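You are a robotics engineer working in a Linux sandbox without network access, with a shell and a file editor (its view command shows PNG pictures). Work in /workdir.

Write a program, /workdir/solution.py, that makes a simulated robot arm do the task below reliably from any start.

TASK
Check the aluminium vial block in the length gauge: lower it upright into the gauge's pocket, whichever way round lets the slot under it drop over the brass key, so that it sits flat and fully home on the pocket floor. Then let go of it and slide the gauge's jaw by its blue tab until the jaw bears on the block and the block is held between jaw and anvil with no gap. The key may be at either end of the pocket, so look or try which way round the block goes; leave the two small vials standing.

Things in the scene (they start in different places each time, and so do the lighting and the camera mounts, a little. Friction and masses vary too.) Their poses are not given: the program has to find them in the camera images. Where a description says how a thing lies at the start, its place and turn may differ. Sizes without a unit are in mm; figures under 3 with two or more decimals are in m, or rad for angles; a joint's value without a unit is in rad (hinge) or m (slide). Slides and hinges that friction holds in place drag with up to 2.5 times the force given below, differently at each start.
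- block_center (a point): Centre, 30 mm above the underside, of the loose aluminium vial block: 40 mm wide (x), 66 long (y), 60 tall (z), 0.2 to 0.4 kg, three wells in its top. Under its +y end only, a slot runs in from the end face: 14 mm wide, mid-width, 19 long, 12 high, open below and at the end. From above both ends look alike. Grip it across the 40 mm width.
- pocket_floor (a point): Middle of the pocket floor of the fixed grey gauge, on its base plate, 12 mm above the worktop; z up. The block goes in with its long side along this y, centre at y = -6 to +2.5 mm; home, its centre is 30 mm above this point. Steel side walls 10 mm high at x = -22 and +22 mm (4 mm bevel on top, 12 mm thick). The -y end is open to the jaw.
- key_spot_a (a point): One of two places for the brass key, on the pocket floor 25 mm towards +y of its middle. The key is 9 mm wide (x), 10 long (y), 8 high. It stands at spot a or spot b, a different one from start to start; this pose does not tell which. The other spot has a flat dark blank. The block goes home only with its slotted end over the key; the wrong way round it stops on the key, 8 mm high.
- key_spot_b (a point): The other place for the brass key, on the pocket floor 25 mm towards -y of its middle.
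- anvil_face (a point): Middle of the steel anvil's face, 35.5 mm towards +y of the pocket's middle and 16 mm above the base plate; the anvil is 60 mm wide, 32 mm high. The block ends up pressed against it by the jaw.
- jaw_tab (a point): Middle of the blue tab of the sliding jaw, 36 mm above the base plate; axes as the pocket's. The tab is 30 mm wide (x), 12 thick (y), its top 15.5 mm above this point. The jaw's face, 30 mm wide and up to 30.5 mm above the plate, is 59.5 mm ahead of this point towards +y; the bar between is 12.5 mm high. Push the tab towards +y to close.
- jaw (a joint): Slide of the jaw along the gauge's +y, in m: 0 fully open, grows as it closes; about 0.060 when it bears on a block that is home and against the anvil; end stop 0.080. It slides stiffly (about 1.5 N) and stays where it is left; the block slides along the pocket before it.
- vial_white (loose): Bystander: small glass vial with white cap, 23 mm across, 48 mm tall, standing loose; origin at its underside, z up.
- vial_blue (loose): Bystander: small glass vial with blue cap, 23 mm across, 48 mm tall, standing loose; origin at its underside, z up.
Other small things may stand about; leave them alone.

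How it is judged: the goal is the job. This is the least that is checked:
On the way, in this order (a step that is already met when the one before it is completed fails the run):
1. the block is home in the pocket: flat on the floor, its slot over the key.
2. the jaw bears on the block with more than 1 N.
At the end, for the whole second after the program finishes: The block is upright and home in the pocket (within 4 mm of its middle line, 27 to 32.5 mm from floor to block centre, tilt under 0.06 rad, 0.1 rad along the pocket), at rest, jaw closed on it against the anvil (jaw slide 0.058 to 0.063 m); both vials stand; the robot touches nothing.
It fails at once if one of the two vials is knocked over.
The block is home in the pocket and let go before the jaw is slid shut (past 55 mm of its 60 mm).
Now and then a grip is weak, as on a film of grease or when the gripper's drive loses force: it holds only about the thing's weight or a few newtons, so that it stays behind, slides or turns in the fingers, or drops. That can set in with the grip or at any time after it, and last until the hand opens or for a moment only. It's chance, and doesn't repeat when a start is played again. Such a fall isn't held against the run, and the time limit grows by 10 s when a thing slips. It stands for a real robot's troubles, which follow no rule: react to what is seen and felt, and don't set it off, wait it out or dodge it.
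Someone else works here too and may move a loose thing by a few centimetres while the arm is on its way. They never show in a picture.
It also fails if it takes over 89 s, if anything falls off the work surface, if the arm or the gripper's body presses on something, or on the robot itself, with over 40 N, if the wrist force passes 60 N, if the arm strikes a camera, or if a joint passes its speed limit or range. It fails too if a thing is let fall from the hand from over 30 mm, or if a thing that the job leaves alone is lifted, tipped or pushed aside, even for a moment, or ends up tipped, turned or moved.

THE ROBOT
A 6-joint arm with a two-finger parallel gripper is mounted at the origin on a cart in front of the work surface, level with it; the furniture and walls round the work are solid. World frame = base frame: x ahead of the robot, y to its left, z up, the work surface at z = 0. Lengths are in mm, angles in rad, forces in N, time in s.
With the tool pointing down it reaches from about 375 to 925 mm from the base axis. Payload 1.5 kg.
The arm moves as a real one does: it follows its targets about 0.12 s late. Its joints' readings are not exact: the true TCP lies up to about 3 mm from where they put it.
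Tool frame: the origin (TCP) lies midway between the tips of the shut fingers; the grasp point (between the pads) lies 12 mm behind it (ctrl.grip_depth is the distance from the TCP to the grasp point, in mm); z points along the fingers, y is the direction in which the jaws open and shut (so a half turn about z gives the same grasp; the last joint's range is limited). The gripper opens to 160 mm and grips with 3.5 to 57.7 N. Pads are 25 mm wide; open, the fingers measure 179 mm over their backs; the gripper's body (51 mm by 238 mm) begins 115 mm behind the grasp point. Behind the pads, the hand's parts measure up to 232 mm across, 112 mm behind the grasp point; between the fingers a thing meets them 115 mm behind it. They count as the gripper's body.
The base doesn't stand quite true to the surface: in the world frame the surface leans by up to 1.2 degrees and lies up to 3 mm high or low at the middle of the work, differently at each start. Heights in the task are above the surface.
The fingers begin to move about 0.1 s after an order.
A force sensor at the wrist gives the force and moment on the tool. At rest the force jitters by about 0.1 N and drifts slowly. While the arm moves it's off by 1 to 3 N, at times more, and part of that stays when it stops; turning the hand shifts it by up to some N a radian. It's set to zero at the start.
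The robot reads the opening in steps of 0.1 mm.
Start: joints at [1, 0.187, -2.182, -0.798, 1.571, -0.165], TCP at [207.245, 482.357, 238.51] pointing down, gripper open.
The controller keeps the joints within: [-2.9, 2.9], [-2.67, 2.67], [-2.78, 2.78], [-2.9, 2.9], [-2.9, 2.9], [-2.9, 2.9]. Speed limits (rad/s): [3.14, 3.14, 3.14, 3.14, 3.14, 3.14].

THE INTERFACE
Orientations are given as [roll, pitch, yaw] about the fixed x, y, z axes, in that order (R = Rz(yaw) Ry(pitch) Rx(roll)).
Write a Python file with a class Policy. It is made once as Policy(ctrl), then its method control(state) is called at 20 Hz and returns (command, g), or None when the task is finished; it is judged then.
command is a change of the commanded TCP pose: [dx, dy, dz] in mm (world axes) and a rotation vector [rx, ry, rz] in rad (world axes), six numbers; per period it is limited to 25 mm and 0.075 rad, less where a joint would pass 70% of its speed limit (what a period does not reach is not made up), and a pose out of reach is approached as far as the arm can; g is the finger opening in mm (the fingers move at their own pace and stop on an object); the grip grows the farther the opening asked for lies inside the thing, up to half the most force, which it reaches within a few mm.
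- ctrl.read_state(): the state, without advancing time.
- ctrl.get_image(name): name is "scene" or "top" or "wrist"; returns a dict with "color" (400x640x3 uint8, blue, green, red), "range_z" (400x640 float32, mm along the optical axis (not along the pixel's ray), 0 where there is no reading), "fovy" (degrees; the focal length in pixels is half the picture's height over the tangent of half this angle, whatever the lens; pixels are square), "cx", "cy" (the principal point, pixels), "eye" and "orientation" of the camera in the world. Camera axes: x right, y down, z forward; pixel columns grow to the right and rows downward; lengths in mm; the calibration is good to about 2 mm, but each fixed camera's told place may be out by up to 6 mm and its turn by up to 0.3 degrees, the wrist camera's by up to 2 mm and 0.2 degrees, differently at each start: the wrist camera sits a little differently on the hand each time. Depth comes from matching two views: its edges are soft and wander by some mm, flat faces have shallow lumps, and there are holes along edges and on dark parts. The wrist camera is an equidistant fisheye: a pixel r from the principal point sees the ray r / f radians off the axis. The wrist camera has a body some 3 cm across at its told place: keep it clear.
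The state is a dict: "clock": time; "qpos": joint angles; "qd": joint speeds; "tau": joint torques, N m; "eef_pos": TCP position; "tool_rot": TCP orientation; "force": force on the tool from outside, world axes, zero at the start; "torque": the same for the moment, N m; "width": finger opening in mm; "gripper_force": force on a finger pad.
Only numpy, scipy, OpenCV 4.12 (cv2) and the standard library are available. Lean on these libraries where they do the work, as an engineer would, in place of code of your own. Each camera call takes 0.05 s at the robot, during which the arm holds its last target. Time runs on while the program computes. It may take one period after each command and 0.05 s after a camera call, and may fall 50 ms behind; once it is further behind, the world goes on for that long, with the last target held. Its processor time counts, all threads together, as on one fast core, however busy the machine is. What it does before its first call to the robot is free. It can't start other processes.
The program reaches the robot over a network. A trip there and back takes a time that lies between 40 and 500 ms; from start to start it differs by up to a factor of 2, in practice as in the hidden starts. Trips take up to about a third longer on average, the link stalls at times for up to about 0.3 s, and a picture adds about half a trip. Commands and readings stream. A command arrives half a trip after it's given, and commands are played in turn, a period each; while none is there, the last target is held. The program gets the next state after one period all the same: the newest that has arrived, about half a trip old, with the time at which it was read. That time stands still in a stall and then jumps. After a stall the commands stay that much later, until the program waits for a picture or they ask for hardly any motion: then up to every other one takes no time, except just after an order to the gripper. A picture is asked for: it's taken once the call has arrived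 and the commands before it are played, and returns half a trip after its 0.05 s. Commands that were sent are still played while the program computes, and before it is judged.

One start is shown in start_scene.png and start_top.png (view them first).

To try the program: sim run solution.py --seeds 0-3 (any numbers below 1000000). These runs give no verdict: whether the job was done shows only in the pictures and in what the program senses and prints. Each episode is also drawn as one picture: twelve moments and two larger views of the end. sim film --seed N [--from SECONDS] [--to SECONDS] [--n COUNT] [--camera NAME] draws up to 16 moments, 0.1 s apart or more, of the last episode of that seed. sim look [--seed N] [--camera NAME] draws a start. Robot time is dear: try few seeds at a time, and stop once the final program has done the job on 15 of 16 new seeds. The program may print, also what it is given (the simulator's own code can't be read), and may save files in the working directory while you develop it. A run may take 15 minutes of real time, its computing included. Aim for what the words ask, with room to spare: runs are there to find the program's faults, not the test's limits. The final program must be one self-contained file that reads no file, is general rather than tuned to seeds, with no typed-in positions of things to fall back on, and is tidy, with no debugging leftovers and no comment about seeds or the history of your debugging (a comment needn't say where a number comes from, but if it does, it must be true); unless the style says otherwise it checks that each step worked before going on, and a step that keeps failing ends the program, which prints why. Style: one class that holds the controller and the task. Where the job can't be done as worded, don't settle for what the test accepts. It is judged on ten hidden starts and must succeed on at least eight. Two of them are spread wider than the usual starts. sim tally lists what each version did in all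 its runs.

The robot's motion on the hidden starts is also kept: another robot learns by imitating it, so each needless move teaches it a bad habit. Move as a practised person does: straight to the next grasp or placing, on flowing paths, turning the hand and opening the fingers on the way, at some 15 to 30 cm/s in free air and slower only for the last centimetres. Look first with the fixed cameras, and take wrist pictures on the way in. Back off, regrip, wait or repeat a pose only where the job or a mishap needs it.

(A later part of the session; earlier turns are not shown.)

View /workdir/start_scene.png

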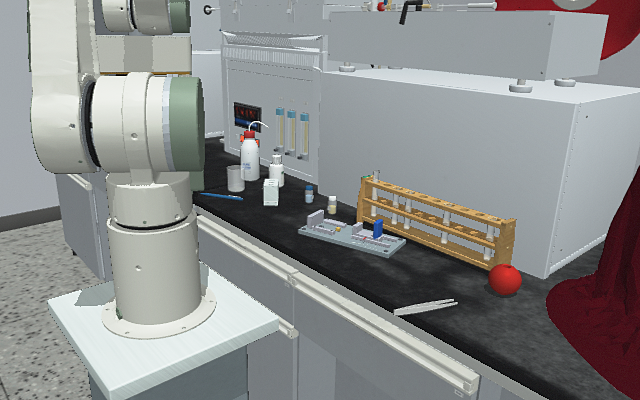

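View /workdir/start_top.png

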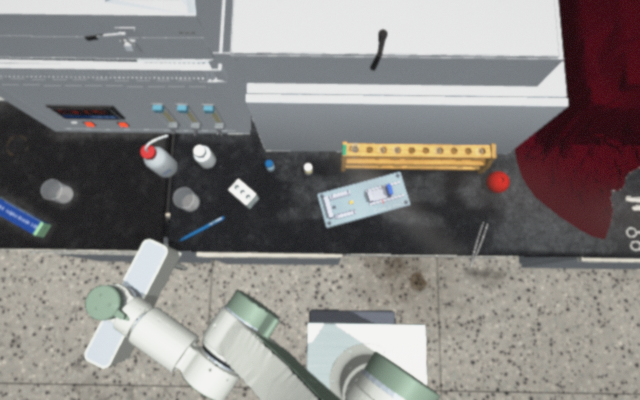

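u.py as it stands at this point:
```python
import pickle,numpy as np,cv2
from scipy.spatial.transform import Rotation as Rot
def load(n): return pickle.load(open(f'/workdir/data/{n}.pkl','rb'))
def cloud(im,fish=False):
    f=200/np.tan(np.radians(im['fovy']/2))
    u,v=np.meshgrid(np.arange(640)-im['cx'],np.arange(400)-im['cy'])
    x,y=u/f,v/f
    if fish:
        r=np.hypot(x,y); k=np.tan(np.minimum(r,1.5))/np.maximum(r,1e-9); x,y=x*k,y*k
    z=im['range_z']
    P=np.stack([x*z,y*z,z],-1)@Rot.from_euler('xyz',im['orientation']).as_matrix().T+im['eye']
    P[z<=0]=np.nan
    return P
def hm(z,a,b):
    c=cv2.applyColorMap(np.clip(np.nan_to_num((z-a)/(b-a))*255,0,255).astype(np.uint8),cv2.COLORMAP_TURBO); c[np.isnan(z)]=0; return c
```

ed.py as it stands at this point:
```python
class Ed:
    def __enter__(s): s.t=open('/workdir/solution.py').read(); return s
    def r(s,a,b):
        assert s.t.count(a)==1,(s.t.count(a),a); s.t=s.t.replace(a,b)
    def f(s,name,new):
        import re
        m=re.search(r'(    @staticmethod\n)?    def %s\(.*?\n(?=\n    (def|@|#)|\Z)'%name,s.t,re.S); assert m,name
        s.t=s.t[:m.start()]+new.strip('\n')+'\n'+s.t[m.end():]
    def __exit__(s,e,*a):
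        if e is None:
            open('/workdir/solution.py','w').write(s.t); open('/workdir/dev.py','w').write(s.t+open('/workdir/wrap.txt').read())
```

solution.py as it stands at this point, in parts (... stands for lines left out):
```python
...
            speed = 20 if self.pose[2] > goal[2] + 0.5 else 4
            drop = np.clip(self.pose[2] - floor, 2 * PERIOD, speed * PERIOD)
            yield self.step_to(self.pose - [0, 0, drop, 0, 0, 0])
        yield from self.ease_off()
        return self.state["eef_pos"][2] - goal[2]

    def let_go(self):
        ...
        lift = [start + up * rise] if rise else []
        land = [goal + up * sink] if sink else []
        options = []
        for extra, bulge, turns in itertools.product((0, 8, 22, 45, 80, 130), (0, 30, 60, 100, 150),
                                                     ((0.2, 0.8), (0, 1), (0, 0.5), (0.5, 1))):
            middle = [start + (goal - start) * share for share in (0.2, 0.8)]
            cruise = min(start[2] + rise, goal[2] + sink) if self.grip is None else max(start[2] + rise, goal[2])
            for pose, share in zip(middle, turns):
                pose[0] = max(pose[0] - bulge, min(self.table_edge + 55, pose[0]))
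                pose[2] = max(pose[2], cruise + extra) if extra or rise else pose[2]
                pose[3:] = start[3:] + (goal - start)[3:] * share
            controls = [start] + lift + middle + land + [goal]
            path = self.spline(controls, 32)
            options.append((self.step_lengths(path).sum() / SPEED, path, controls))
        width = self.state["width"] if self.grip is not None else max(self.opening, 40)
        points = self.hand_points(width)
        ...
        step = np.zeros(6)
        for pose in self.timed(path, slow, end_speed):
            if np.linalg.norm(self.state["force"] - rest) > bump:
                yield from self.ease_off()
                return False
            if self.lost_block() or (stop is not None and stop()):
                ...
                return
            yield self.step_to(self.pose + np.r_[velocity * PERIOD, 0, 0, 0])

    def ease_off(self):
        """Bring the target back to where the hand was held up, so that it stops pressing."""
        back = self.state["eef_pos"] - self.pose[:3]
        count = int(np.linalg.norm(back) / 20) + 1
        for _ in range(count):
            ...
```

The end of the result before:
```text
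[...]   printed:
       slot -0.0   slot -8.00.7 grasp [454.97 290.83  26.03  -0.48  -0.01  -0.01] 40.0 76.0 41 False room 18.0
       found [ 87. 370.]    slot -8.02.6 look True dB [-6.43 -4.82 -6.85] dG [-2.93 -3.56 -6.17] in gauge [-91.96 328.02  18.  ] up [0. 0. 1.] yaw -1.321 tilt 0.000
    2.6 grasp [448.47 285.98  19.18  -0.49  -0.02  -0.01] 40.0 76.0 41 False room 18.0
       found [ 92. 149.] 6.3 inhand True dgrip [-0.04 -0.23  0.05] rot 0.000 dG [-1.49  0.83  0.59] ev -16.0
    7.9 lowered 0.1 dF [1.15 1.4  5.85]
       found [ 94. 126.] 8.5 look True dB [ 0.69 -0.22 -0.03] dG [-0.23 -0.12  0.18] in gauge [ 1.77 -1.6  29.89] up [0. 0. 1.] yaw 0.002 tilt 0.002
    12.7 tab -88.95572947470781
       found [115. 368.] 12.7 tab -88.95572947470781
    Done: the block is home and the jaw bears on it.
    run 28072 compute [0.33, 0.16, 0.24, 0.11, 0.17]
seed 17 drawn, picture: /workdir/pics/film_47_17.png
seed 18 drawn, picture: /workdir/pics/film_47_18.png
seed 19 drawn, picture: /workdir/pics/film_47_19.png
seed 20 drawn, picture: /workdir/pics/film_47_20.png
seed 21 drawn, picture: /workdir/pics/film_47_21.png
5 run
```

```bash
cd /workdir; cat > plot.py <<'E'
from u import *
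import sys
T=[]
for r in sys.argv[1:]:
    L=load('run_'+r)['log'];t=np.array([l[0]['clock'] for l in L]);k=np.r_[True,np.diff(t)>.02];t=t[k];P=np.array([l[0]['eef_pos'] for l in L])[k];w=np.array([l[0]['width'] for l in L])[k];F=np.linalg.norm([l[0]['force'] for l in L],axis=1)[k]
    I=np.full((330,1500,3),255,np.uint8);pl=lambda x,y,c:cv2.polylines(I,[np.c_[x,y].astype(np.int32)],False,c,1,cv2.LINE_AA)
    pl(500-P[:,1],320-P[:,2]*1.2,(0,0,0));pl(500-P[:,1],330-(P[:,0]-280),(200,120,0))
    v=np.linalg.norm(np.diff(P,axis=0),axis=1)/np.diff(t);pl(780+t[1:]*50,320-v,(0,0,200));pl(780+t*50,320-w,(0,150,0));pl(780+t*50,320-F*5,(150,150,150))
    for s in range(15):cv2.putText(I,str(s),(778+s*50,329),0,.3,(0,0,0))
    T.append(I)
cv2.imwrite('m.png',np.vstack(T))
E
python3 plot.py 39197 49866 64343 28072
```

View /workdir/m.png

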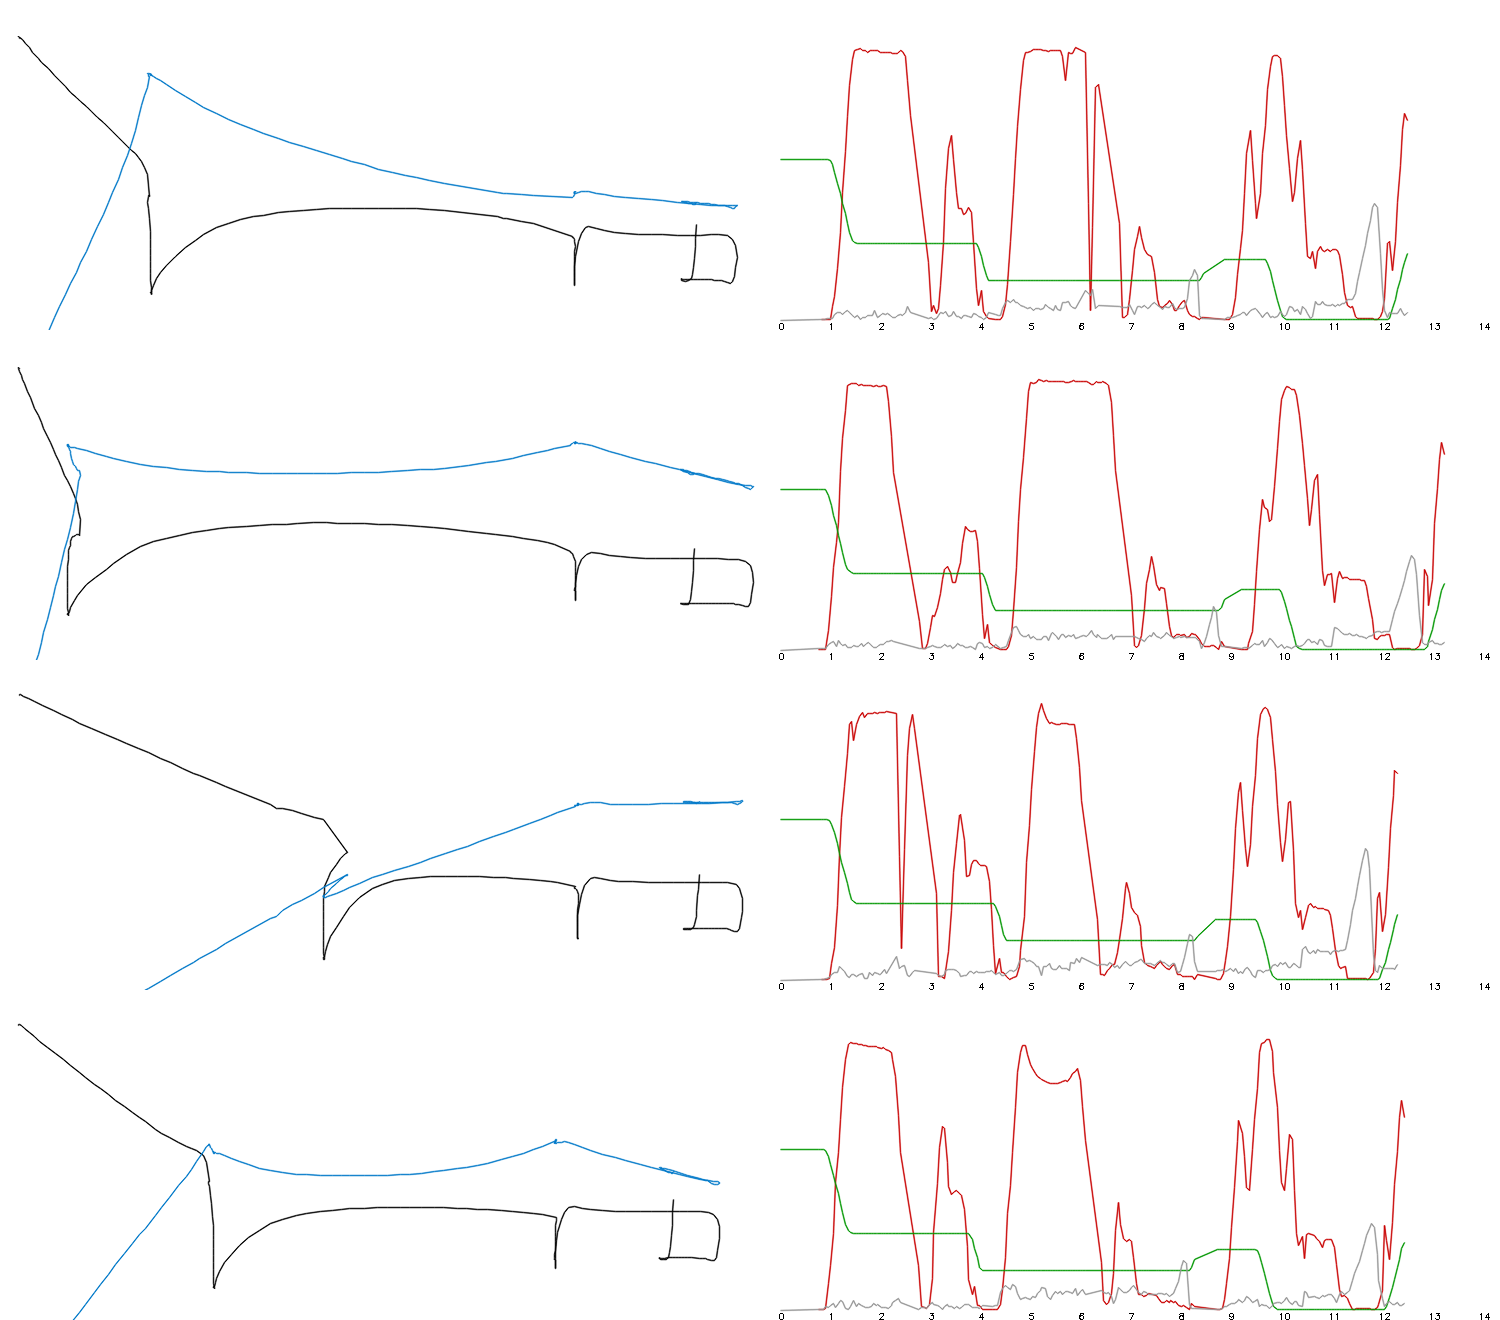

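```bash
cd /workdir; python3 - <<'E'
from ed import Ed
with Ed() as e:
    e.r('''        for extra, bulge, turns in itertools.product((0, 8, 22, 45, 80, 130), (0, 30, 60, 100, 150),
                                                     ((0.2, 0.8), (0, 1), (0, 0.5), (0.5, 1))):
            middle = [start + (goal - start) * share for share in (0.2, 0.8)]
            cruise = min(start[2] + rise, goal[2] + sink) if self.grip is None else max(start[2] + rise, goal[2])
''','''        corner = 60 / max(np.hypot(*(goal - start)[:2]), 300)
        corners = (corner, 1 - corner)
        cruise = min(start[2] + rise, goal[2] + sink) if self.grip is None else max(start[2] + rise, goal[2])
        for extra, bulge, turns in itertools.product((0, 8, 22, 45, 80, 130), (0, 30, 60, 100, 150),
                                                     (corners, (0, 1), (0, 0.5), (0.5, 1))):
            middle = [start + (goal - start) * share for share in corners]
''')
    e.r("self.step_lengths(path).sum() / SPEED, path","self.step_lengths(path).sum() / SPEED + extra / 200, path")
    e.r('''        yield from self.ease_off()
        return self.state["eef_pos"][2] - goal[2]''','''        yield from self.ease_off(Z)
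        return self.state["eef_pos"][2] - goal[2]''')
    e.r("def ease_off(self):","def ease_off(self, axes=1.0):")
    e.r('back = self.state["eef_pos"] - self.pose[:3]','back = (self.state["eef_pos"] - self.pose[:3]) * axes')
E
sed -n 1,600p solution.py
```

```bash
cd /workdir; awk 'length>120{print FILENAME": "NR": "length}' solution.py; sed -n 600,900p solution.py
```

```text
"""Seat the vial block in the length gauge, slot over the key, and slide the jaw shut.

Lengths are in mm, angles in rad, forces in N. Frames are 4x4 matrices. A hand pose is the vector
[x, y, z, yaw, lean_x, lean_y]: the hand points down, is turned by yaw and is then leant about its own
x and y axes, so that poses can be blended and yaw never wraps past the last joint's range.
"""
import itertools
from types import SimpleNamespace

import cv2
import numpy as np
from scipy import ndimage
from scipy.interpolate import BSpline
from scipy.spatial.transform import Rotation

cv2.setNumThreads(1)

# Robot
PERIOD = 0.05
START_TARGET = np.array([207.245, 482.357, 238.51])  # the reading at the start sags below the target
WRIST_TO_TCP, SHOULDER_OFFSET = 275.0, 86.3
WRIST_HALF_VIEW = 0.63  # from the wrist camera's axis to the top of its picture
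MIN_WRIST_RADIUS, MAX_LAST_JOINT = 380.0, 2.78
SPEED, ACCELERATION, MM_PER_RAD = 270.0, 750.0, 195.0
BUMP_FORCE, FIRM_GRIP = 13.0, 22.0
MAX_LEAD = 4.0  # how far the target may run ahead of the hand where it may land; about 11 N per mm

# Block, in its own frame (origin at its centre, slot towards +y)
BLOCK_HALF = np.array([20.0, 33.0, 30.0])
X, Y, Z = np.eye(3)
WELL_PITCH = 20.5
SLOT_HALF_WIDTH, SLOT_LENGTH, SLOT_HEIGHT = 7.0, 19.0, 12.0

# Gauge, in the frame of the pocket floor
PLATE_HEIGHT = 12.0
PLATE_LOW, PLATE_HIGH = np.array([-50.0, -184.0]), np.array([50.0, 61.0])
KEY_Y, KEY_HEIGHT = 25.0, 8.0
SEAT_Y = -1.75
WALL_HEIGHT, ANVIL_HEIGHT = 10.0, 32.0
TAB_TOP, TAB_HALF_THICKNESS = 51.5, 6.0
TAB_OPEN_Y, TAB_SHUT_Y = -150.0, -90.0
PAD_HALF_WIDTH = 12.5

# Height map of the obstacles, and the clearances that it resolves
MAP_ORIGIN, MAP_CELL, MAP_SHAPE = np.array([200.0, -700.0]), 2.0, (320, 750)
MARGINS = np.arange(2.0, 20.0, 2.0)


class TaskFailed(Exception):
    """A step keeps failing; the message says why."""


class Policy:
    def __init__(self, ctrl):
        self.ctrl = ctrl
        self.state = None
        self.pose = None            # commanded hand pose
        self.opening = 160.0        # commanded finger opening
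        self.rays = {}              # pixel rays of each camera
        self.camera_in_hand = None
        self.table = None           # z = table @ (x, y, 1)
        self.table_edge = None
        self.gauge = None
        self.gauge_is_sure = False  # the wrist camera has seen an end of its plate
        self.key_side = None        # +1: spot a, -1: spot b
        self.tab_y = None
        self.block = None           # last known frame of the block
        self.slot_evidence = 0.0    # > 0: the slot is under the +y end of self.block
        self.grasp = None           # the grasp in use
        self.grip = None            # frame of the block in the hand while it is held
        self.top_points = None      # obstacles (x, y, height) as the top camera saw them
        self.wrist_points = np.empty((0, 3))
        self.maps = None
        self.steps = self.task()

    def control(self, state):
        self.state = state
        if self.grip is not None and self.holding():
            self.block = self.sensed_tool() @ self.grip
        try:
            return next(self.steps), self.opening
        except StopIteration:
            print("Done: the block is home and the jaw bears on it.")
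        except TaskFailed as failure:
            print(f"Giving up: {failure}")
        return None

    # ------------------------------------------------------------------ the task

    def task(self):
        self.survey()
        in_view = False
        for _ in range(8):
            yield from self.pick(in_view)
            if self.grasp.spot is not None:
                yield from self.set_down(self.grasp.spot)
            else:
                yield from self.insert()
            yield from self.let_go()
            yield from self.search_block()
            in_view = True
            if self.block_is_home():
                break
        else:
            raise TaskFailed("the block would not go home in the pocket")
        yield from self.close_jaw()

    def survey(self):
        """Find everything from the start pose."""
        self.pose = np.r_[START_TARGET, self.state["tool_rot"][2], 0.0, 0.0]
        for _ in range(3):
            top = self.picture("top")
            self.fit_table(top)
            self.gauge, self.block = self.find_gauge(top), self.find_block_from_top(top)
            if self.gauge is not None and self.block is not None:
                break
        else:
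            raise TaskFailed("the top camera does not show both the gauge and the block")
        self.key_side = self.find_key(top)
        self.top_points = self.obstacle_points(top)
        self.build_maps()
        for name in ("scene", "wrist"):
            self.slot_evidence += self.judge_slot(self.picture(name), self.block)

    def pick(self, in_view):
        """Grip the block; in_view says that the wrist camera has only just located it."""
        for _ in range(8):
            grasp = self.grasp = self.choose_grasp()
            goal = self.pose_of(self.block @ grasp.frame)
            hover = goal + [0, 0, grasp.depth + 40, 0, 0, 0]
            offset = np.hypot(*(goal - self.pose)[:2]) + 60 * np.linalg.norm((goal - self.pose)[3:])
            if not in_view or offset > (75 if self.pose[2] > self.block_top() + 20 else 10):
                yield from self.clear_block()
                self.opening = grasp.opening
                yield from self.follow(self.route(hover, sink=25))
                yield from self.search_block()
                in_view = True
                continue
            in_view = False
            self.opening = grasp.opening
            path = self.drop_path(goal, grasp.depth + 15)
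            if not (yield from self.follow(path, slow=(grasp.depth + 5, 120))):
                print("The fingers met something on the way down.")
                continue
            self.opening = grasp.width - 10
            yield from self.wait(1.5, lambda: self.state["gripper_force"] > 2 or not self.holding())
            yield from self.wait(0.3, self.firm)
            if self.firm() and abs(self.state["width"] - grasp.width) < 3:
                self.grip = np.linalg.inv(grasp.frame)
                return
            print("The grip did not take.")
            yield from self.let_go()
            yield from self.search_block()
            in_view = True
        raise TaskFailed("could not grip the block")

    def insert(self):
        """Carry the block to the pocket and lower it. Ends with the block resting somewhere, or lost."""
        stops, seen = 0, True

        def grip_failing():
            return not self.firm() and not self.over_gauge(self.pose[:3], 20)

        for _ in range(6):
            end = 1 if self.slot_evidence * self.key_side >= 0 else -1
            hover = self.pocket_hover(end)
            if hover is None:
                print("With this grip the hand has no room at the pocket.")
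                break
            rise = ANVIL_HEIGHT if self.over_gauge(self.pose[:3]) else 15
            arrived = yield from self.follow(self.route(hover, rise=rise), stop=grip_failing)
            weak = grip_failing()
            seen = self.holding() and (self.look_in_hand() or self.look_in_hand())
            if not self.holding():
                print("The block slipped out of the fingers.")
                return
            seat = self.seat_pose(end)
            if weak or not seen or not self.grip_is_sound(seat):
                print("The grip has gone weak." if weak else "The block has shifted too far in the fingers.")
                break
            if not arrived:
                continue
            height = yield from self.lower(seat, WALL_HEIGHT)
            if not self.holding() or height < KEY_HEIGHT / 2:
                return
            print(f"The block stopped {height:.1f} mm above the pocket floor.")
            stops += 1
            if height < KEY_HEIGHT + 4 and (stops > 1 or abs(self.slot_evidence) < 3):
                self.slot_evidence, stops = -3.0 * end * self.key_side, 0
        else:
            raise TaskFailed("the block keeps stopping above the pocket floor")
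        held = self.frame_of(self.pose) @ self.grip
        yield from self.set_down(self.free_spot(held, self.grip, self.up_face(held)), doubt=5 if seen else 25)

    def set_down(self, spot, doubt=2):
        """Stand the held block on a free spot of the worktop; it may hang lower than thought by doubt."""
        if spot is None:
            raise TaskFailed("there is no free spot to stand the block on")
        goal = self.pose_of(spot @ np.linalg.inv(self.grip))
        above = goal + [0, 0, doubt + 12, 0, 0, 0]
        if np.hypot(*(goal - self.pose)[:2]) > 5 or np.linalg.norm((goal - self.pose)[3:]) > 0.15:
            rise = ANVIL_HEIGHT if self.over_gauge(self.pose[:3]) else 15
            rise = max(0, min(rise, goal[2] + 70 - self.pose[2]))
            yield from self.follow(self.route(above, rise=rise, sink=10))
        if self.holding():
            yield from self.lower(goal, doubt)

    def lower(self, goal, first_touch):
        """Lower the held block until it rests on something; returns how far above the goal that is.

        From first_touch above the goal, the target waits for the hand, which bounds the landing force.
        """
        rest = self.state["force"][2]
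        entry = goal + [0, 0, first_touch, 0, 0, 0]
        if self.pose[2] > entry[2] + 1:
            path = self.drop_path(entry, ANVIL_HEIGHT + 4 - first_touch)
            if not (yield from self.follow(path, slow=(20, 70), end_speed=20)):
                return self.state["eef_pos"][2] - goal[2]
        for _ in range(int(6 / PERIOD)):
            lowest = goal[2] - (7 if self.firm() else 1.5)  # a weak grip slides instead of pressing
            if self.state["force"][2] - rest > 4.5 or not self.holding() or self.pose[2] < lowest:
                break
            floor = min(self.state["eef_pos"][2], entry[2]) - MAX_LEAD
            speed = 20 if self.pose[2] > goal[2] + 0.5 else 4
            drop = np.clip(self.pose[2] - floor, 2 * PERIOD, speed * PERIOD)
            yield self.step_to(self.pose - [0, 0, drop, 0, 0, 0])
        yield from self.ease_off(Z)
        return self.state["eef_pos"][2] - goal[2]

    def let_go(self):
        self.grip = None
        self.opening = min(self.grasp.opening, self.grasp.width + 20)
        yield from self.wait(1.0, lambda: self.state["width"] > self.grasp.width + 3)

    def clear_block(self):
        """Raise the fingers straight up if they are still beside the block."""
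        rise = self.block_top() + 12 - self.pose[2]
        if np.hypot(*(self.pose[:2] - self.block[:2, 3])) < 70 and rise > 5:
            yield from self.follow(self.spline([self.pose, self.pose + [0, 0, rise, 0, 0, 0]]))

    def block_top(self):
        return self.block[2, 3] + np.abs(self.block[2, :3]) @ BLOCK_HALF

    def search_block(self):
        """Locate the loose block with the wrist camera, from higher up if it is not in sight."""
        for height in (None, 140, 210):
            if height is not None:
                yield from self.clear_block()
                self.opening = 110.0
                above = np.r_[self.block[:2, 3], self.table_z(self.block[:3, 3]) + height, self.pose[3], 0, 0]
                yield from self.follow(self.route(self.backed_off(above, self.hand_points(self.opening), 14)))
            if self.look_at_block():
                return
        raise TaskFailed("the block is not to be seen anywhere near where it was last")

    def block_is_home(self):
        local = np.linalg.inv(self.gauge) @ self.block
        x, y, z = local[:3, 3]
        inside = abs(x) < 4 and -12 < y < 5 and abs(local[1, 1]) > np.cos(0.1)
        if inside and 33 < z < 41 and abs(local[2, 0]) < 0.05 and local[2, 2] > 0.9:  # it rests on the key
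            self.slot_evidence = -3.0 * np.sign(local[1, 1]) * self.key_side
        return inside and abs(z - BLOCK_HALF[2]) < 2.5 and local[2, 2] > np.cos(0.06)

    def close_jaw(self):
        """Push the tab with the side of the shut fingers until the jaw bears on the block."""
        reach = TAB_HALF_THICKNESS + PAD_HALF_WIDTH
        along = self.gauge[:3, 1]
        for force in (11.0, 18.0, 25.0):
            behind, shut = self.push_poses(self.tab_y - reach - 14, TAB_SHUT_Y - reach)
            over = behind + [0, 0, TAB_TOP - 26 + 14, 0, 0, 0]
            short = shut - np.r_[3 * along, 0, 0, 0]
            rise = max(self.block_top() + 8 - self.pose[2], 0)
            path = self.route(over, rise=rise, tail=[behind, behind + np.r_[12 * along, 0, 0, 0], short])
            rest = self.state["force"] @ along

            def bearing():
                return rest - self.state["force"] @ along > force

            def shut_fingers_when_clear():
                tips = self.to_local(self.gauge, self.pose[:3])
                if tips[2] > TAB_TOP + 4 and tips[1] < -45:
                    self.opening = 0.0
                return bearing()

            stroke = TAB_SHUT_Y - self.tab_y + 8
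            yield from self.follow(path, slow=(stroke, 70), stop=shut_fingers_when_clear, end_speed=15,
                                   bump=force + 5)
            if self.to_local(self.gauge, self.pose[:3])[2] < TAB_TOP - 10:
                yield from self.creep(15 * along, 20, bearing)
            pressed = bearing()
            back = self.pose - np.r_[24 * along, 0, 0, 0]
            away = back + [0, 0, 65, 0, 0, 0]

            def open_fingers_when_clear():
                if (self.pose - back)[:3] @ along < 8:
                    self.opening = 70.0
                return False

            path = self.spline([self.pose, self.pose - np.r_[12 * along, 0, 0, 0], back, away])
            yield from self.follow(path, stop=open_fingers_when_clear, bump=np.inf)
            yield from self.wait(1.0, lambda: self.state["width"] > 60)
            view = self.picture("wrist")
            self.update_gauge(view)
            self.tab_y = self.find_tab(view, self.gauge)
            if self.tab_y is None:
                raise TaskFailed("the jaw's tab is not to be seen after the push")
            if pressed and abs(self.tab_y - TAB_SHUT_Y) < 2.5:
                return
            print(f"The jaw is {TAB_SHUT_Y - self.tab_y:.1f} mm from shut; pushing again.")
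        raise TaskFailed("the jaw would not close on the block")

    def holding(self):
        return self.state["width"] > self.grasp.width - 3

    def lost_block(self):
        return self.grip is not None and not self.holding()

    def firm(self):
        return self.state["gripper_force"] > FIRM_GRIP

    def sensed_tool(self):
        return self.frame(Rotation.from_euler("xyz", self.state["tool_rot"]).as_matrix(), self.state["eef_pos"])

    def grip_is_sound(self, seat):
        """Whether the block, as it now sits in the fingers, can still be seated."""
< truncated lines 326-345 >
...] == 1:  # a leaning finger's corner would reach the pocket's wall
                continue
            z = -side * np.cos(lean) + np.cross(across, side) * np.sin(lean)
            rotation = np.column_stack([np.cross(sign * across, z), sign * across, z])
            tips = side * (reach - depth) + self.ctrl.grip_depth * (z + side)
            yield SimpleNamespace(frame=self.frame(rotation, tips), width=width, opening=width + gap, depth=depth,
                                  cost=(36 - gap) / 30 + (depths[0] - depth) / 25, spot=None)

    def width_grasps(self):
        return self.grasps(X, Z, (41, 33, 24))

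    def end_grasps(self):
        return self.grasps(Y, Z, (23,))

    def tipping_grasps(self, up, new_up):
        """Grasps over the edge between two faces, with which the block can be given a quarter turn."""
        side = (up + new_up) / np.sqrt(2)
        for grasp in self.grasps(np.cross(up, new_up), side, (np.abs(side) @ BLOCK_HALF + 3,), (0, 0.15, -0.15)):
            grasp.cost += 1.5 * (grasp.frame[:3, 0] @ up > 0)  # from the low side the camera can check for the wells
            yield grasp

    def choose_grasp(self):
        """Grip across the width for the pocket; if that cannot be done, first move the block so that it can."""
        up = self.up_face(self.block)
        if up[2] == 1:
            grasp = self.best_grasp(self.width_grasps())
            if grasp is None and self.pocket_has_room():
                grasp = self.plan_move(self.end_grasps(), Z, self.width_grasps())
            grasp = grasp or self.best_grasp(self.end_grasps())
        else:
            new_up = Z if up[2] == 0 else Y
            grasp = self.plan_move(self.tipping_grasps(up, new_up), new_up, self.width_grasps() if up[2] == 0 else [])
            flat = [option for axis in (X, Y, Z) if axis @ up == 0 for option in self.grasps(axis, up, (25,))]
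            grasp = grasp or self.plan_move(flat, up, self.tipping_grasps(up, new_up))
        if grasp is None:
            raise TaskFailed("the hand has no room to grip the block and seat it")
        return grasp

    def plan_move(self, grasps, up, next_grasps):
        """A grasp and a spot to put the block, with that face up, so that one of the next grasps is open."""
        next_grasps = [grasp for grasp in next_grasps if grasp.cost == 0]
        options = [(self.pick_cost(grasp), self.pick_clearance(self.block, grasp), grasp) for grasp in grasps]
        options = [(cost + 0.3 * max(0, 12 - room), grasp) for cost, room, grasp in options if room >= 4]
        for _, grasp in sorted(options, key=lambda option: option[0])[:6]:
            grasp.spot = self.free_spot(self.block, np.linalg.inv(grasp.frame), up, next_grasps)
            if grasp.spot is not None:
                return grasp
        return None

    def best_grasp(self, grasps):
        """The quickest grasp that leaves the hand room both at the block and at the pocket."""
        ends = (1, -1) if abs(self.slot_evidence) < 1 else (np.sign(self.slot_evidence) * self.key_side,)
        options = []
        for grasp in grasps:
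            start = self.pose_of(self.block @ grasp.frame)
            seats = [self.pose_of(self.seat_frame(end) @ grasp.frame) for end in ends]
            turn = np.mean([abs(seat[3] - start[3]) + 2 * np.linalg.norm(seat[4:]) for seat in seats])
            options.append((self.pick_cost(grasp) + turn / 1.4, grasp, seats))
        best, best_cost = None, np.inf
        for cost, grasp, seats in sorted(options, key=lambda option: option[0]):
            if cost >= best_cost:
                break
            at_pocket = max(self.seat_clearance(seat, grasp) for seat in seats)
            at_block = self.pick_clearance(self.block, grasp) if at_pocket >= 2 else -1
            cost += 0.2 * max(0, 10 - at_pocket) + 0.3 * max(0, 12 - at_block)
            if at_block >= 4 and cost < best_cost:
                best, best_cost = grasp, cost
        return best

    def pick_cost(self, grasp):
        pose = self.pose_of(self.block @ grasp.frame)
        return grasp.cost + np.linalg.norm((pose - self.pose)[3:]) / 1.4 + 2 * np.linalg.norm(pose[4:])

    def pick_clearance(self, block, grasp):
        pose = self.pose_of(block @ grasp.frame)
        return self.clearance(pose, self.hand_points(grasp.opening)) if self.reachable(pose) else -1

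    def seat_clearance(self, seat, grasp):
        return self.clearance(seat, self.body_points(grasp.width + 20)) if self.reachable(seat) else -1

    def pocket_has_room(self):
        return any(self.seat_clearance(self.pose_of(self.seat_frame(1) @ grasp.frame), grasp) >= 2
                   for grasp in self.width_grasps())

    def free_spot(self, block, grip, up, next_grasps=()):
        """The nearest free place to put the held block with that face up; the block's frame there, or None."""
        level = Rotation.align_vectors([Z], [block[:3, :3] @ up])[0].as_matrix() @ block[:3, :3]
        moves = self.grid(np.arange(-160, 61, 20), np.arange(-200, 301, 25), np.arange(-3, 5) * np.pi / 4)
        moves = moves[np.argsort(np.hypot(moves[:, 0], moves[:, 1]) + 80 * np.abs(moves[:, 2]), kind="stable")]
        centres = block[:3, 3] + moves * [1, 1, 0]
        centres[:, 2] = self.table_z(centres) + np.abs(up) @ BLOCK_HALF
        turns = self.table_frame(centres[0], 0, 0)[:3, :3] @ Rotation.from_euler("z", moves[:, 2:]).as_matrix()
        spots = self.frame(turns @ level, centres)
        spots = spots[(centres[:, 0] > self.table_edge + 55) & ~self.over_gauge(centres, 45)]
        width = 2 * np.abs(grip[1, :3]) @ BLOCK_HALF
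        carried = np.vstack([self.hand_points(width + 20), self.to_world(grip, self.block_points())])
        for batch in np.array_split(spots, len(spots) // 60 + 1):
            for spot in batch[self.clearances(batch @ np.linalg.inv(grip), carried) >= 12]:
                if self.reachable(self.pose_of(spot @ np.linalg.inv(grip))) and (
                        not next_grasps or any(self.pick_clearance(spot, grasp) >= 12 for grasp in next_grasps)):
                    return spot
        return None

    def seat_frame(self, end):
        """Where the block belongs; end is +1 when its +y end is to face the anvil."""
        return self.gauge @ self.frame(np.diag([end, end, 1.0]), [0, SEAT_Y, BLOCK_HALF[2]])

    def seat_pose(self, end):
        return self.pose_of(self.seat_frame(end) @ np.linalg.inv(self.grip))

    def pocket_hover(self, end):
        """The pose above the pocket for a last look, leant just enough to show an end of the plate."""
        seat = self.seat_pose(end)
        body = self.body_points(self.state["width"])
        if not self.reachable(seat) or self.clearance(seat, body) < 0:
            return None
        ends = self.to_world(self.gauge, np.array([[0, PLATE_LOW[1] - 12, 0], [0, PLATE_HIGH[1] + 12, 0]]))
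        for lean in (0, 0.04, 0.08, 0.12, 0):
            hover = seat + [0, 0, ANVIL_HEIGHT + 10 + BLOCK_HALF[1] * lean, 0, 0, lean]
            camera = self.to_local(self.frame_of(hover) @ self.camera_in_hand, ends)
            if np.any((camera[:, 1] < 0) & (np.arctan2(-camera[:, 1], camera[:, 2]) < WRIST_HALF_VIEW)):
                break
        return self.backed_off(hover, body, 14)

    def backed_off(self, pose, points, wanted):
        """The pose, drawn towards the robot as far as it takes to have the wanted clearance."""
        for shift in np.arange(0.0, 160, 5):
            option = pose - [shift, 0, 0, 0, 0, 0]
            if self.reachable(option) and self.clearance(option, points) >= wanted:
                return option
        return pose

    def push_poses(self, first_y, last_y):
        """Hand poses at both ends of the jaw's stroke, leant about the stroke where the wall is close."""
        best, best_cost = None, np.inf
        for turn, lean in itertools.product((np.pi / 2, -np.pi / 2), (0, 0.1, -0.1, 0.2, -0.2, 0.35, -0.35)):
            rotation = Rotation.from_euler("YZX", [lean, turn, np.pi]).as_matrix()
            poses = [self.pose_of(self.gauge @ self.frame(rotation, [0, y, 26])) for y in (first_y, last_y)]
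            room = min(self.clearance(pose, self.body_points(0)) for pose in poses)
            cost = abs(poses[0][3] - self.pose[3]) + abs(lean) + 0.1 * max(0, 14 - room)
            if room >= 2 and all(map(self.reachable, poses)) and cost < best_cost:
                best, best_cost = poses, cost
        if best is None:
            raise TaskFailed("the hand has no room to push the tab")
        return best

    # ------------------------------------------------------------------ paths and motion

    @staticmethod
    def spline(controls, samples=200):
        """A smooth path of poses that runs along the given corners and rounds them."""
        controls = np.array(controls)
        degree = min(2, len(controls) - 1)
        knots = np.r_[np.zeros(degree), np.linspace(0, 1, len(controls) - degree + 1), np.ones(degree)]
        return BSpline(knots, controls, degree)(np.linspace(0, 1, samples))

    def drop_path(self, goal, height):
        """Line up above the goal and come straight down on it from the given height."""
        room = self.pose[2] - goal[2]
        above = [goal + [0, 0, z, 0, 0, 0] for z in (min(height + 10, 0.95 * room), min(height - 10, 0.8 * room))]
        return self.spline([self.pose, *above, goal])

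    def route(self, goal, rise=0.0, sink=0.0, tail=()):
        """The quickest of a family of arcs to the goal that keeps the hand and its load clear of things."""
        start = self.pose
        up = np.array([0, 0, 1.0, 0, 0, 0])
        lift = [start + up * rise] if rise else []
        land = [goal + up * sink] if sink else []
        options = []
        corner = 60 / max(np.hypot(*(goal - start)[:2]), 300)
        corners = (corner, 1 - corner)
        cruise = min(start[2] + rise, goal[2] + sink) if self.grip is None else max(start[2] + rise, goal[2])
        for extra, bulge, turns in itertools.product((0, 8, 22, 45, 80, 130), (0, 30, 60, 100, 150),
                                                     (corners, (0, 1), (0, 0.5), (0.5, 1))):
            middle = [start + (goal - start) * share for share in corners]
            for pose, share in zip(middle, turns):
                pose[0] = max(pose[0] - bulge, min(self.table_edge + 55, pose[0]))
                pose[2] = max(pose[2], cruise + extra) if extra or rise else pose[2]
                pose[3:] = start[3:] + (goal - start)[3:] * share
            controls = [start] + lift + middle + land + [goal]
            path = self.spline(controls, 32)
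            options.append((self.step_lengths(path).sum() / SPEED + extra / 200, path, controls))
        width = self.state["width"] if self.grip is not None else max(self.opening, 40)
        points = self.hand_points(width)
        if self.grip is not None:
            points = np.vstack([points, self.to_world(self.grip, self.block_points())])
        best, best_cost = None, np.inf
        for cost, path, controls in sorted(options, key=lambda option: option[0]):
            if cost >= best_cost - 0.1:
                break
            cost += self.path_risk(path, points)
            if cost < best_cost:
                best, best_cost = controls, cost
        return self.spline(best + list(tail))

    def path_risk(self, path, points):
        """A cost, in seconds, for passing close to things or to the arm's limits."""
        frames = self.frame_of(path)
        room, risk = self.clearances(frames, points), np.sum(~self.reachable(path))
        if self.grip is None:
            beside = np.abs(self.to_local(self.block, self.to_world(frames, points))) - BLOCK_HALF
            room = np.minimum(room, beside.max(axis=2).min(axis=1) + 5)
        else:
            load = self.to_world(frames @ self.grip, self.block_points())
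            room = np.minimum(room, (load[..., 2] - self.table_z(load)).min(axis=1))
            tall = self.maps[3][self.cells(load)] > 30  # rather go round things than over them
            risk += 0.4 * np.any(tall & ~self.over_gauge(load, 25))
        travelled = np.r_[0, np.cumsum(self.step_lengths(path))]
        wanted = np.minimum(room[0] + 0.3 * travelled, room[-1] + 0.3 * (travelled[-1] - travelled)).clip(max=14)
        return risk + 0.004 * np.sum(np.maximum(0, wanted - room) ** 2) + np.sum(room < np.minimum(wanted, 3) - 1)

    def step_lengths(self, path):
        """Each step as a length, by whichever takes longest: shifting TCP or wrist, turning, or the last joint."""
        frames = self.frame_of(path)
        wrist = frames[:, :3, 3] - WRIST_TO_TCP * frames[:, :3, 2]
        last_joint = path[:, 3] - self.base_angle(frames)[0]
        parts = (path[:, :3], wrist, path[:, 3:] * MM_PER_RAD * [1, 1.8, 1.8], last_joint[:, None] * 0.8 * MM_PER_RAD)
        return np.max([np.linalg.norm(np.diff(part, axis=0), axis=1) for part in parts], axis=0)

    def timed(self, path, slow, end_speed):
        """One pose per period along the path, within the limits on speed and acceleration."""
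        path = path[np.r_[True, self.step_lengths(path) > 1e-6]]
        if len(path) < 3:
            return path
        steps = self.step_lengths(path)
        travelled = np.r_[0, np.cumsum(steps)]
        tangents = np.diff(path[:, :3], axis=0) / steps[:, None]
        bend = np.linalg.norm(np.diff(tangents, axis=0), axis=1) / (0.5 * (steps[1:] + steps[:-1]))
        limit = np.r_[0, np.minimum(SPEED, np.sqrt(1.5 * ACCELERATION / (bend + 1e-9))), end_speed]
        if slow is not None:
            limit = np.where(travelled[-1] - travelled <= slow[0], np.minimum(limit, slow[1]), limit)
        gain = 2 * ACCELERATION * travelled
        forward = np.minimum.accumulate(limit ** 2 - gain) + gain
        backward = np.minimum.accumulate((limit ** 2 + gain)[::-1])[::-1] - gain
        speed = np.sqrt(np.maximum(np.minimum(forward, backward), 0))
        times = np.r_[0, np.cumsum(2 * steps / (speed[1:] + speed[:-1] + 1e-9))]
        ticks = np.linspace(0, times[-1], int(np.ceil(times[-1] / PERIOD)) + 1)[1:]
        return np.column_stack([np.interp(ticks, times, column) for column in path.T])

    def step_to(self, pose):
        """The command that moves the target to the pose."""
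        turn = self.frame_of(pose)[:3, :3] @ self.frame_of(self.pose)[:3, :3].T
        command = np.r_[pose[:3] - self.pose[:3], Rotation.from_matrix(turn).as_rotvec()]
        self.pose = pose.copy()
        return command

    def follow(self, path, slow=None, stop=None, end_speed=0.0, bump=BUMP_FORCE):
        """Run along the path; slow is (distance, speed) for its last part.

        Returns False if it ended early: on a bump, on losing the grasp, or because stop() said so.
        """
        rest = self.state["force"].copy()
        step = np.zeros(6)
        for pose in self.timed(path, slow, end_speed):
            if np.linalg.norm(self.state["force"] - rest) > bump:
                yield from self.ease_off()
```

```text
solution.py: 932: 124
solution.py: 1053: 122
solution.py: 1168: 122
                yield from self.ease_off()
                return False
            if self.lost_block() or (stop is not None and stop()):
                if np.hypot(*step[:2]) > 5:  # brake rather than jerk
                    for share in (0.6, 0.3):
                        yield self.step_to(self.pose + share * step)
                return False
            step = pose - self.pose
            yield self.step_to(pose)
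        return True

    def creep(self, velocity, distance, stop):
        for _ in range(int(distance / (np.linalg.norm(velocity) * PERIOD))):
            if stop():
                return
            yield self.step_to(self.pose + np.r_[velocity * PERIOD, 0, 0, 0])

    def ease_off(self, axes=1.0):
        """Bring the target back to where the hand was held up, so that it stops pressing."""
        back = (self.state["eef_pos"] - self.pose[:3]) * axes
        count = int(np.linalg.norm(back) / 20) + 1
        for _ in range(count):
            yield self.step_to(self.pose + np.r_[back / count, 0, 0, 0])

    def wait(self, seconds, until):
        for _ in range(int(seconds / PERIOD)):
            if until():
                return
            yield np.zeros(6)

    # ------------------------------------------------------------------ frames and reach

    @staticmethod
    def frame(rotation, origin):
        result = np.zeros(np.shape(rotation)[:-2] + (4, 4))
        result[..., :3, :3], result[..., :3, 3], result[..., 3, 3] = rotation, origin, 1
        return result

    @staticmethod
    def to_world(frame, points):
        origin = frame[..., None, :3, 3] if frame.ndim > 2 else frame[:3, 3]
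        return points @ np.swapaxes(frame[..., :3, :3], -1, -2) + origin

    @staticmethod
    def to_local(frame, points):
        return (points - frame[:3, 3]) @ frame[:3, :3]

    def frame_of(self, pose):
        zero = np.zeros_like(pose[..., 0])
        lean = Rotation.from_rotvec(np.stack([pose[..., 4], pose[..., 5], zero], -1))
        down = Rotation.from_euler("xyz", np.stack([zero + np.pi, zero, pose[..., 3]], -1))
        return self.frame((down * lean).as_matrix(), pose[..., :3])

    def pose_of(self, frame):
        down = -frame[2, :3]  # the world's -z, seen from the hand
        axis = np.cross(down, [0, 0, 1.0])
        lean = axis * np.arccos(np.clip(down[2], -1, 1)) / max(np.linalg.norm(axis), 1e-9)
        upright = frame[:3, :3] @ Rotation.from_rotvec(-lean).as_matrix()
        base = self.base_angle(frame)[0]
        yaw = base + (np.arctan2(upright[1, 0], upright[0, 0]) - base + np.pi) % (2 * np.pi) - np.pi
        return np.r_[frame[:3, 3], yaw, lean[:2]]

    @staticmethod
    def base_angle(frame):
        """The first joint's angle and the wrist's distance from the base axis."""
        wrist = frame[..., :2, 3] - WRIST_TO_TCP * frame[..., :2, 2]
        radius = np.maximum(np.linalg.norm(wrist, axis=-1), SHOULDER_OFFSET)
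        return np.arctan2(wrist[..., 1], wrist[..., 0]) - np.arcsin(SHOULDER_OFFSET / radius), radius

    def reachable(self, pose):
        base, radius = self.base_angle(self.frame_of(pose))
        return (radius > MIN_WRIST_RADIUS) & (np.abs(pose[..., 3] - base) < MAX_LAST_JOINT)

    def table_z(self, points):
        return points[..., 0] * self.table[0] + points[..., 1] * self.table[1] + self.table[2]

    def table_frame(self, centre, heading, height):
        """A frame parallel to the worktop, with its x axis at the heading."""
        lean = Rotation.from_rotvec([self.table[1], -self.table[0], 0])
        origin = np.r_[centre[:2], self.table_z(np.asarray(centre)) + height]
        return self.frame((lean * Rotation.from_euler("z", heading)).as_matrix(), origin)

    def over_gauge(self, points, margin=0.0):
        local = self.to_local(self.gauge, points)[..., :2]
        return np.all((local > PLATE_LOW - margin) & (local < PLATE_HIGH + margin), axis=-1)

    # ------------------------------------------------------------------ obstacles

    @staticmethod
    def grid(xs, ys, zs):
        return np.stack(np.meshgrid(xs, ys, zs), -1).reshape(-1, 3).astype(float)

    def block_points(self):
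        points = self.grid(np.linspace(-1, 1, 4), np.linspace(-1, 1, 6), np.linspace(-1, 1, 5))
        return points[np.abs(points).max(axis=1) == 1] * BLOCK_HALF

    def body_points(self, opening):
        """The undersides of the finger carriages, the body, the camera and the wrist, in the tool frame."""
        carriage = min(116, opening / 2 + 55)
        angles = np.linspace(0, 2 * np.pi, 16, endpoint=False)
        ring = np.column_stack([np.cos(angles), np.sin(angles), np.zeros(16)])
        camera = np.zeros(3) + (self.camera_in_hand[:3, 3] if self.camera_in_hand is not None else 0)
        return np.vstack([
            self.grid([-18, 0, 18], np.linspace(-carriage, carriage, 15), [-104]),
            self.grid(np.linspace(-25.5, 25.5, 4), np.linspace(-119, 119, 21), [-126]),
            self.grid([-25.5, 25.5], np.linspace(-119, 119, 7), [-170, -210]),
            ring * 24 + camera + [0, 0, 22], ring * 24 + camera - [0, 0, 22],
            ring * 48 - [0, 0, 215], ring * 48 - [0, 0, 330]])

    def hand_points(self, opening):
        sides = np.outer([-1, 1], opening / 2 + np.array([0, 5, 11])).ravel()
        fingers = self.grid(np.linspace(-PAD_HALF_WIDTH, PAD_HALF_WIDTH, 4), sides, [0, -45])
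        return np.vstack([fingers, self.body_points(opening)])

    @staticmethod
    def cells(points):
        index = ((points[..., :2] - MAP_ORIGIN) / MAP_CELL + 0.5).astype(int)
        return np.clip(index[..., 0], 0, MAP_SHAPE[0] - 1), np.clip(index[..., 1], 0, MAP_SHAPE[1] - 1)

    def obstacle_points(self, view):
        """(x, y, height) of what stands on the worktop, apart from the block and the robot."""
        stride = 2 if view.fisheye else 1
        points, height, depth = (a[::stride, ::stride] for a in (view.points, view.height, view.depth))
        kernel = np.ones((3, 3), np.uint8)
        jump = cv2.morphologyEx(np.ascontiguousarray(depth), cv2.MORPH_GRADIENT, kernel)
        robot = view.hand[::stride, ::stride] if view.fisheye else (points[..., 0] < self.table_edge) & (height > 40)
        keep = (height > 4) & (depth < 700) & (jump < 30) if view.fisheye else (height > 8) & (jump < 90)
        keep &= ~cv2.dilate(robot.astype(np.uint8), kernel, iterations=2 if view.fisheye else 5).astype(bool)
        points, height = points[keep], height[keep]
        on_block = np.all(np.abs(self.to_local(self.block, points)) < BLOCK_HALF + (9 if view.fisheye else 16), axis=1)
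        return np.column_stack([points[:, :2], height])[~on_block & (points[:, 0] > self.table_edge)]

    def update_obstacles(self, view):
        """Replace what the wrist camera can see now by what it does see."""
        hidden = cv2.dilate(view.hand.astype(np.uint8), np.ones((9, 9), np.uint8)).astype(bool)
        seen_depth = np.where(hidden | (view.depth > 700), 0, view.depth).astype(np.float32)

        def unseen(points):
            world = points + np.outer(self.table_z(points), [0, 0, 1])
            depth = self.to_local(view.frame, world)[:, 2]
            column, row = np.round(self.project(view, world)).astype(int).T
            inside = (depth > 50) & (column >= 0) & (column < 640) & (row >= 0) & (row < 400)
            inside[inside] = seen_depth[row[inside], column[inside]] > depth[inside] - 15
            return points[~inside]

        self.top_points = unseen(self.top_points)
        self.wrist_points = np.vstack([unseen(self.wrist_points), self.obstacle_points(view)])
        self.build_maps()

    def build_maps(self):
        """Height maps of the obstacles, grown by each of the margins."""
        heights = np.full(MAP_SHAPE, -99.0, np.float32)
        for points in (self.top_points, self.wrist_points):
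            np.maximum.at(heights, self.cells(points), points[:, 2].astype(np.float32))
        self.maps = []
        for index, margin in enumerate(MARGINS):
            shape = cv2.MORPH_RECT if index % 2 else cv2.MORPH_CROSS
            heights = cv2.dilate(heights, cv2.getStructuringElement(shape, (3, 3)))
            self.maps.append(heights + np.float32(0.7 * margin))

    def clearances(self, frames, points):
        """For each hand frame, how far the points stay from obstacles; -1 if they all but touch."""
        world = self.to_world(frames, points)
        owner = np.repeat(np.arange(len(frames)), len(points))
        world = world.reshape(-1, 3)
        (rows, columns), height = self.cells(world), world[:, 2] - self.table_z(world)
        room = np.full(len(frames), MARGINS[-1])
        for grown, smaller in zip(self.maps[::-1], np.r_[MARGINS[-2::-1], -1]):
            close = height < grown[rows, columns]
            rows, columns, height, owner = rows[close], columns[close], height[close], owner[close]
            room[owner] = smaller
        return room

    def clearance(self, pose, points):
        return self.clearances(self.frame_of(pose[None]), points)[0]

    # ------------------------------------------------------------------ pictures

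    def picture(self, name):
        image = self.ctrl.get_image(name)
        self.state = self.ctrl.read_state()
        view = SimpleNamespace(fisheye=name == "wrist", color=image["color"],
                               focal=200 / np.tan(np.radians(image["fovy"]) / 2),
                               centre=np.array([image["cx"], image["cy"]]))
        view.frame = self.frame(Rotation.from_euler("xyz", image["orientation"]).as_matrix(), image["eye"])
        view.gray = cv2.cvtColor(view.color, cv2.COLOR_BGR2GRAY).astype(np.float32)
        view.depth = cv2.medianBlur(image["range_z"], 3)
        if name not in self.rays:
            flat = (np.stack(np.meshgrid(np.arange(640), np.arange(400)), -1) - view.centre) / view.focal
            if view.fisheye:
                angle = np.maximum(np.linalg.norm(flat, axis=-1, keepdims=True), 1e-9)
                flat *= np.tan(angle) / angle
            self.rays[name] = np.dstack([flat, np.ones((400, 640))]).astype(np.float32)
        view.rays = self.rays[name]
        local = view.rays * np.where(view.depth > 0, view.depth, np.float32(np.nan))[..., None]
        view.points = cv2.transform(local, view.frame[:3])
        view.hand = np.zeros((400, 640), bool)
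        if view.fisheye:
            if self.camera_in_hand is None:
                self.camera_in_hand = np.linalg.inv(self.sensed_tool()) @ view.frame
            view.tool = view.frame @ np.linalg.inv(self.camera_in_hand)
            x, y, z = cv2.split(cv2.transform(local, self.camera_in_hand[:3]))
            narrow, wide = sorted((self.state["width"] / 2, self.opening / 2))
            narrow = self.state["width"] / 2 if self.grip is not None else narrow
            fingers = (np.abs(x) < 22) & (np.abs(y) > narrow - 7) & (np.abs(y) < wide + 22) & (z < 8)
            view.hand = fingers | ((np.abs(x) < 35) & (np.abs(y) < 125) & (z < -85))
        if self.table is not None:
            view.height = view.points[..., 2] - self.table_z(view.points).astype(np.float32)
        return view

    def project(self, view, points):
        local = self.to_local(view.frame, points)
        if not view.fisheye:
            return view.centre + view.focal * local[..., :2] / local[..., 2:]
        radius = np.maximum(np.linalg.norm(local[..., :2], axis=-1, keepdims=True), 1e-9)
        return view.centre + view.focal * np.arctan2(radius, local[..., 2:]) * local[..., :2] / radius

    @staticmethod
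    def sample(image, pixels):
        """Interpolated values at (column, row) positions; NaN outside the picture."""
        return ndimage.map_coordinates(image, [pixels[..., 1], pixels[..., 0]], order=1, cval=np.nan)

    def on_plane(self, view, mask, origin, normal):
        """Where the rays of the masked pixels meet a plane."""
        rays, eye = view.rays[mask] @ view.frame[:3, :3].T, view.frame[:3, 3]
        return eye + rays * ((origin - eye) @ normal / (rays @ normal))[:, None]

    def fit_table(self, view):
        points = view.points[::3, ::3].reshape(-1, 3).astype(float)
        if view.fisheye:
            points = points[(np.abs(points[:, 2] - self.table_z(points)) < 20) & (points[:, 0] > self.table_edge + 10)
                            & (np.linalg.norm(points[:, :2] - view.tool[:2, 3], axis=1) < 250)]
            points = points[~self.over_gauge(points, 15)]
        else:  # the worktop lies ahead of the cart
            radius = np.linalg.norm(points[:, :2], axis=1)
            points = points[(np.abs(points[:, 2]) < 30) & (points[:, 0] > 280) & (radius < 750)]
        if len(points) > 500:
            design, near = np.column_stack([points[:, :2], np.ones(len(points))]), slice(None)
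            for tolerance in (8, 5, 3, 2, 2) if view.fisheye else (10, 6, 4, 4, 4):
                self.table = np.linalg.lstsq(design[near], points[near, 2], rcond=None)[0]
                near = np.abs(design @ self.table - points[:, 2]) < tolerance
            if not view.fisheye:
                self.table_edge = np.percentile(points[near, 0], 0.5)
        if self.table is None:
            raise TaskFailed("the top camera does not show the worktop")
        view.height = view.points[..., 2] - self.table_z(view.points).astype(np.float32)

    def fit_outline(self, view, frame, low, high, reaches):
        """Shift and turn a frame in its plane until the rectangle low..high lies on a bright face's outline.

        Searches wider than 4 mm use the step in depth, narrower ones the step in brightness.
        Returns the frame and how many mm of outline were found along its x and its y.
        """
        spacing, spots, normals = 2.0, [], []
        for axis, (bound, sign) in itertools.product((0, 1), ((low, -1), (high, 1))):
            run = np.arange(low[1 - axis] + 3, high[1 - axis] - 2, spacing)
            spot, normal = np.zeros((2, len(run), 3))
            spot[:, axis], spot[:, 1 - axis], normal[:, axis] = bound[axis], run, sign
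            spots.append(spot)
            normals.append(normal)
        spots, normals = np.vstack(spots), np.vstack(normals)
        middle = np.r_[(low + high) / 2, 0]
        design = np.column_stack([normals[:, :2], np.cross(spots - middle, normals)[:, 2] / 50])
        above = cv2.transform(view.points, np.linalg.inv(frame)[2:3])
        brightness = np.sqrt(view.gray) / 5
        found = np.zeros(2)
        for reach in reaches:
            def across(image, offsets):
                probes = spots[:, None] + normals[:, None] * offsets[..., None]
                return self.sample(image, self.project(view, self.to_world(frame, probes)))

            offsets = np.linspace(-reach - 1, reach + 1, 41)
            profile = np.clip(across(above, offsets), -8, -2) / 6 if reach > 4 else across(brightness, offsets)
            fall = -ndimage.gaussian_filter1d(profile, 1.5, axis=1, order=1) / (offsets[1] - offsets[0])
            fall = np.nan_to_num(fall)
            peak = np.argmax(fall, axis=1)
            weights = np.maximum(fall - 0.6 * fall.max(axis=1, keepdims=True), 0) + 1e-12
            weights *= np.abs(np.arange(41) - peak[:, None]) < 8
            edge = weights @ offsets / weights.sum(axis=1)
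            good = (fall.max(axis=1) > 0.05) & (peak > 1) & (peak < 39)
            if view.fisheye:
                inner, outer = across(above, edge[:, None] + [-4, 4]).T
                good &= (np.abs(inner) < 4) & ~(outer > -4)
            if good.sum() < 10:
                return frame, np.zeros(2)
            change, trust = np.zeros(3), good.astype(float)
            for scale in np.maximum(reach * np.array([0.8, 0.5, 0.3, 0.2, 0.2]), 1.5):
                change = np.linalg.solve((design.T * trust) @ design + 0.1 * np.eye(3), (design.T * trust) @ edge)
                trust = good / (1 + ((edge - design @ change) / scale) ** 2) ** 2
            found = spacing * trust @ np.abs(normals[:, [1, 0]])
            turn = Rotation.from_euler("z", change[2] / 50).as_matrix()
            frame = frame @ self.frame(turn, middle - turn @ middle + np.r_[change[:2], 0])
        return frame, found

    # ------------------------------------------------------------------ the gauge

    @staticmethod
    def blue_mask(view):
        return cv2.inRange(cv2.cvtColor(view.color, cv2.COLOR_BGR2HSV), (100, 130, 50), (125, 255, 255)) > 0

    def find_gauge(self, view):
```

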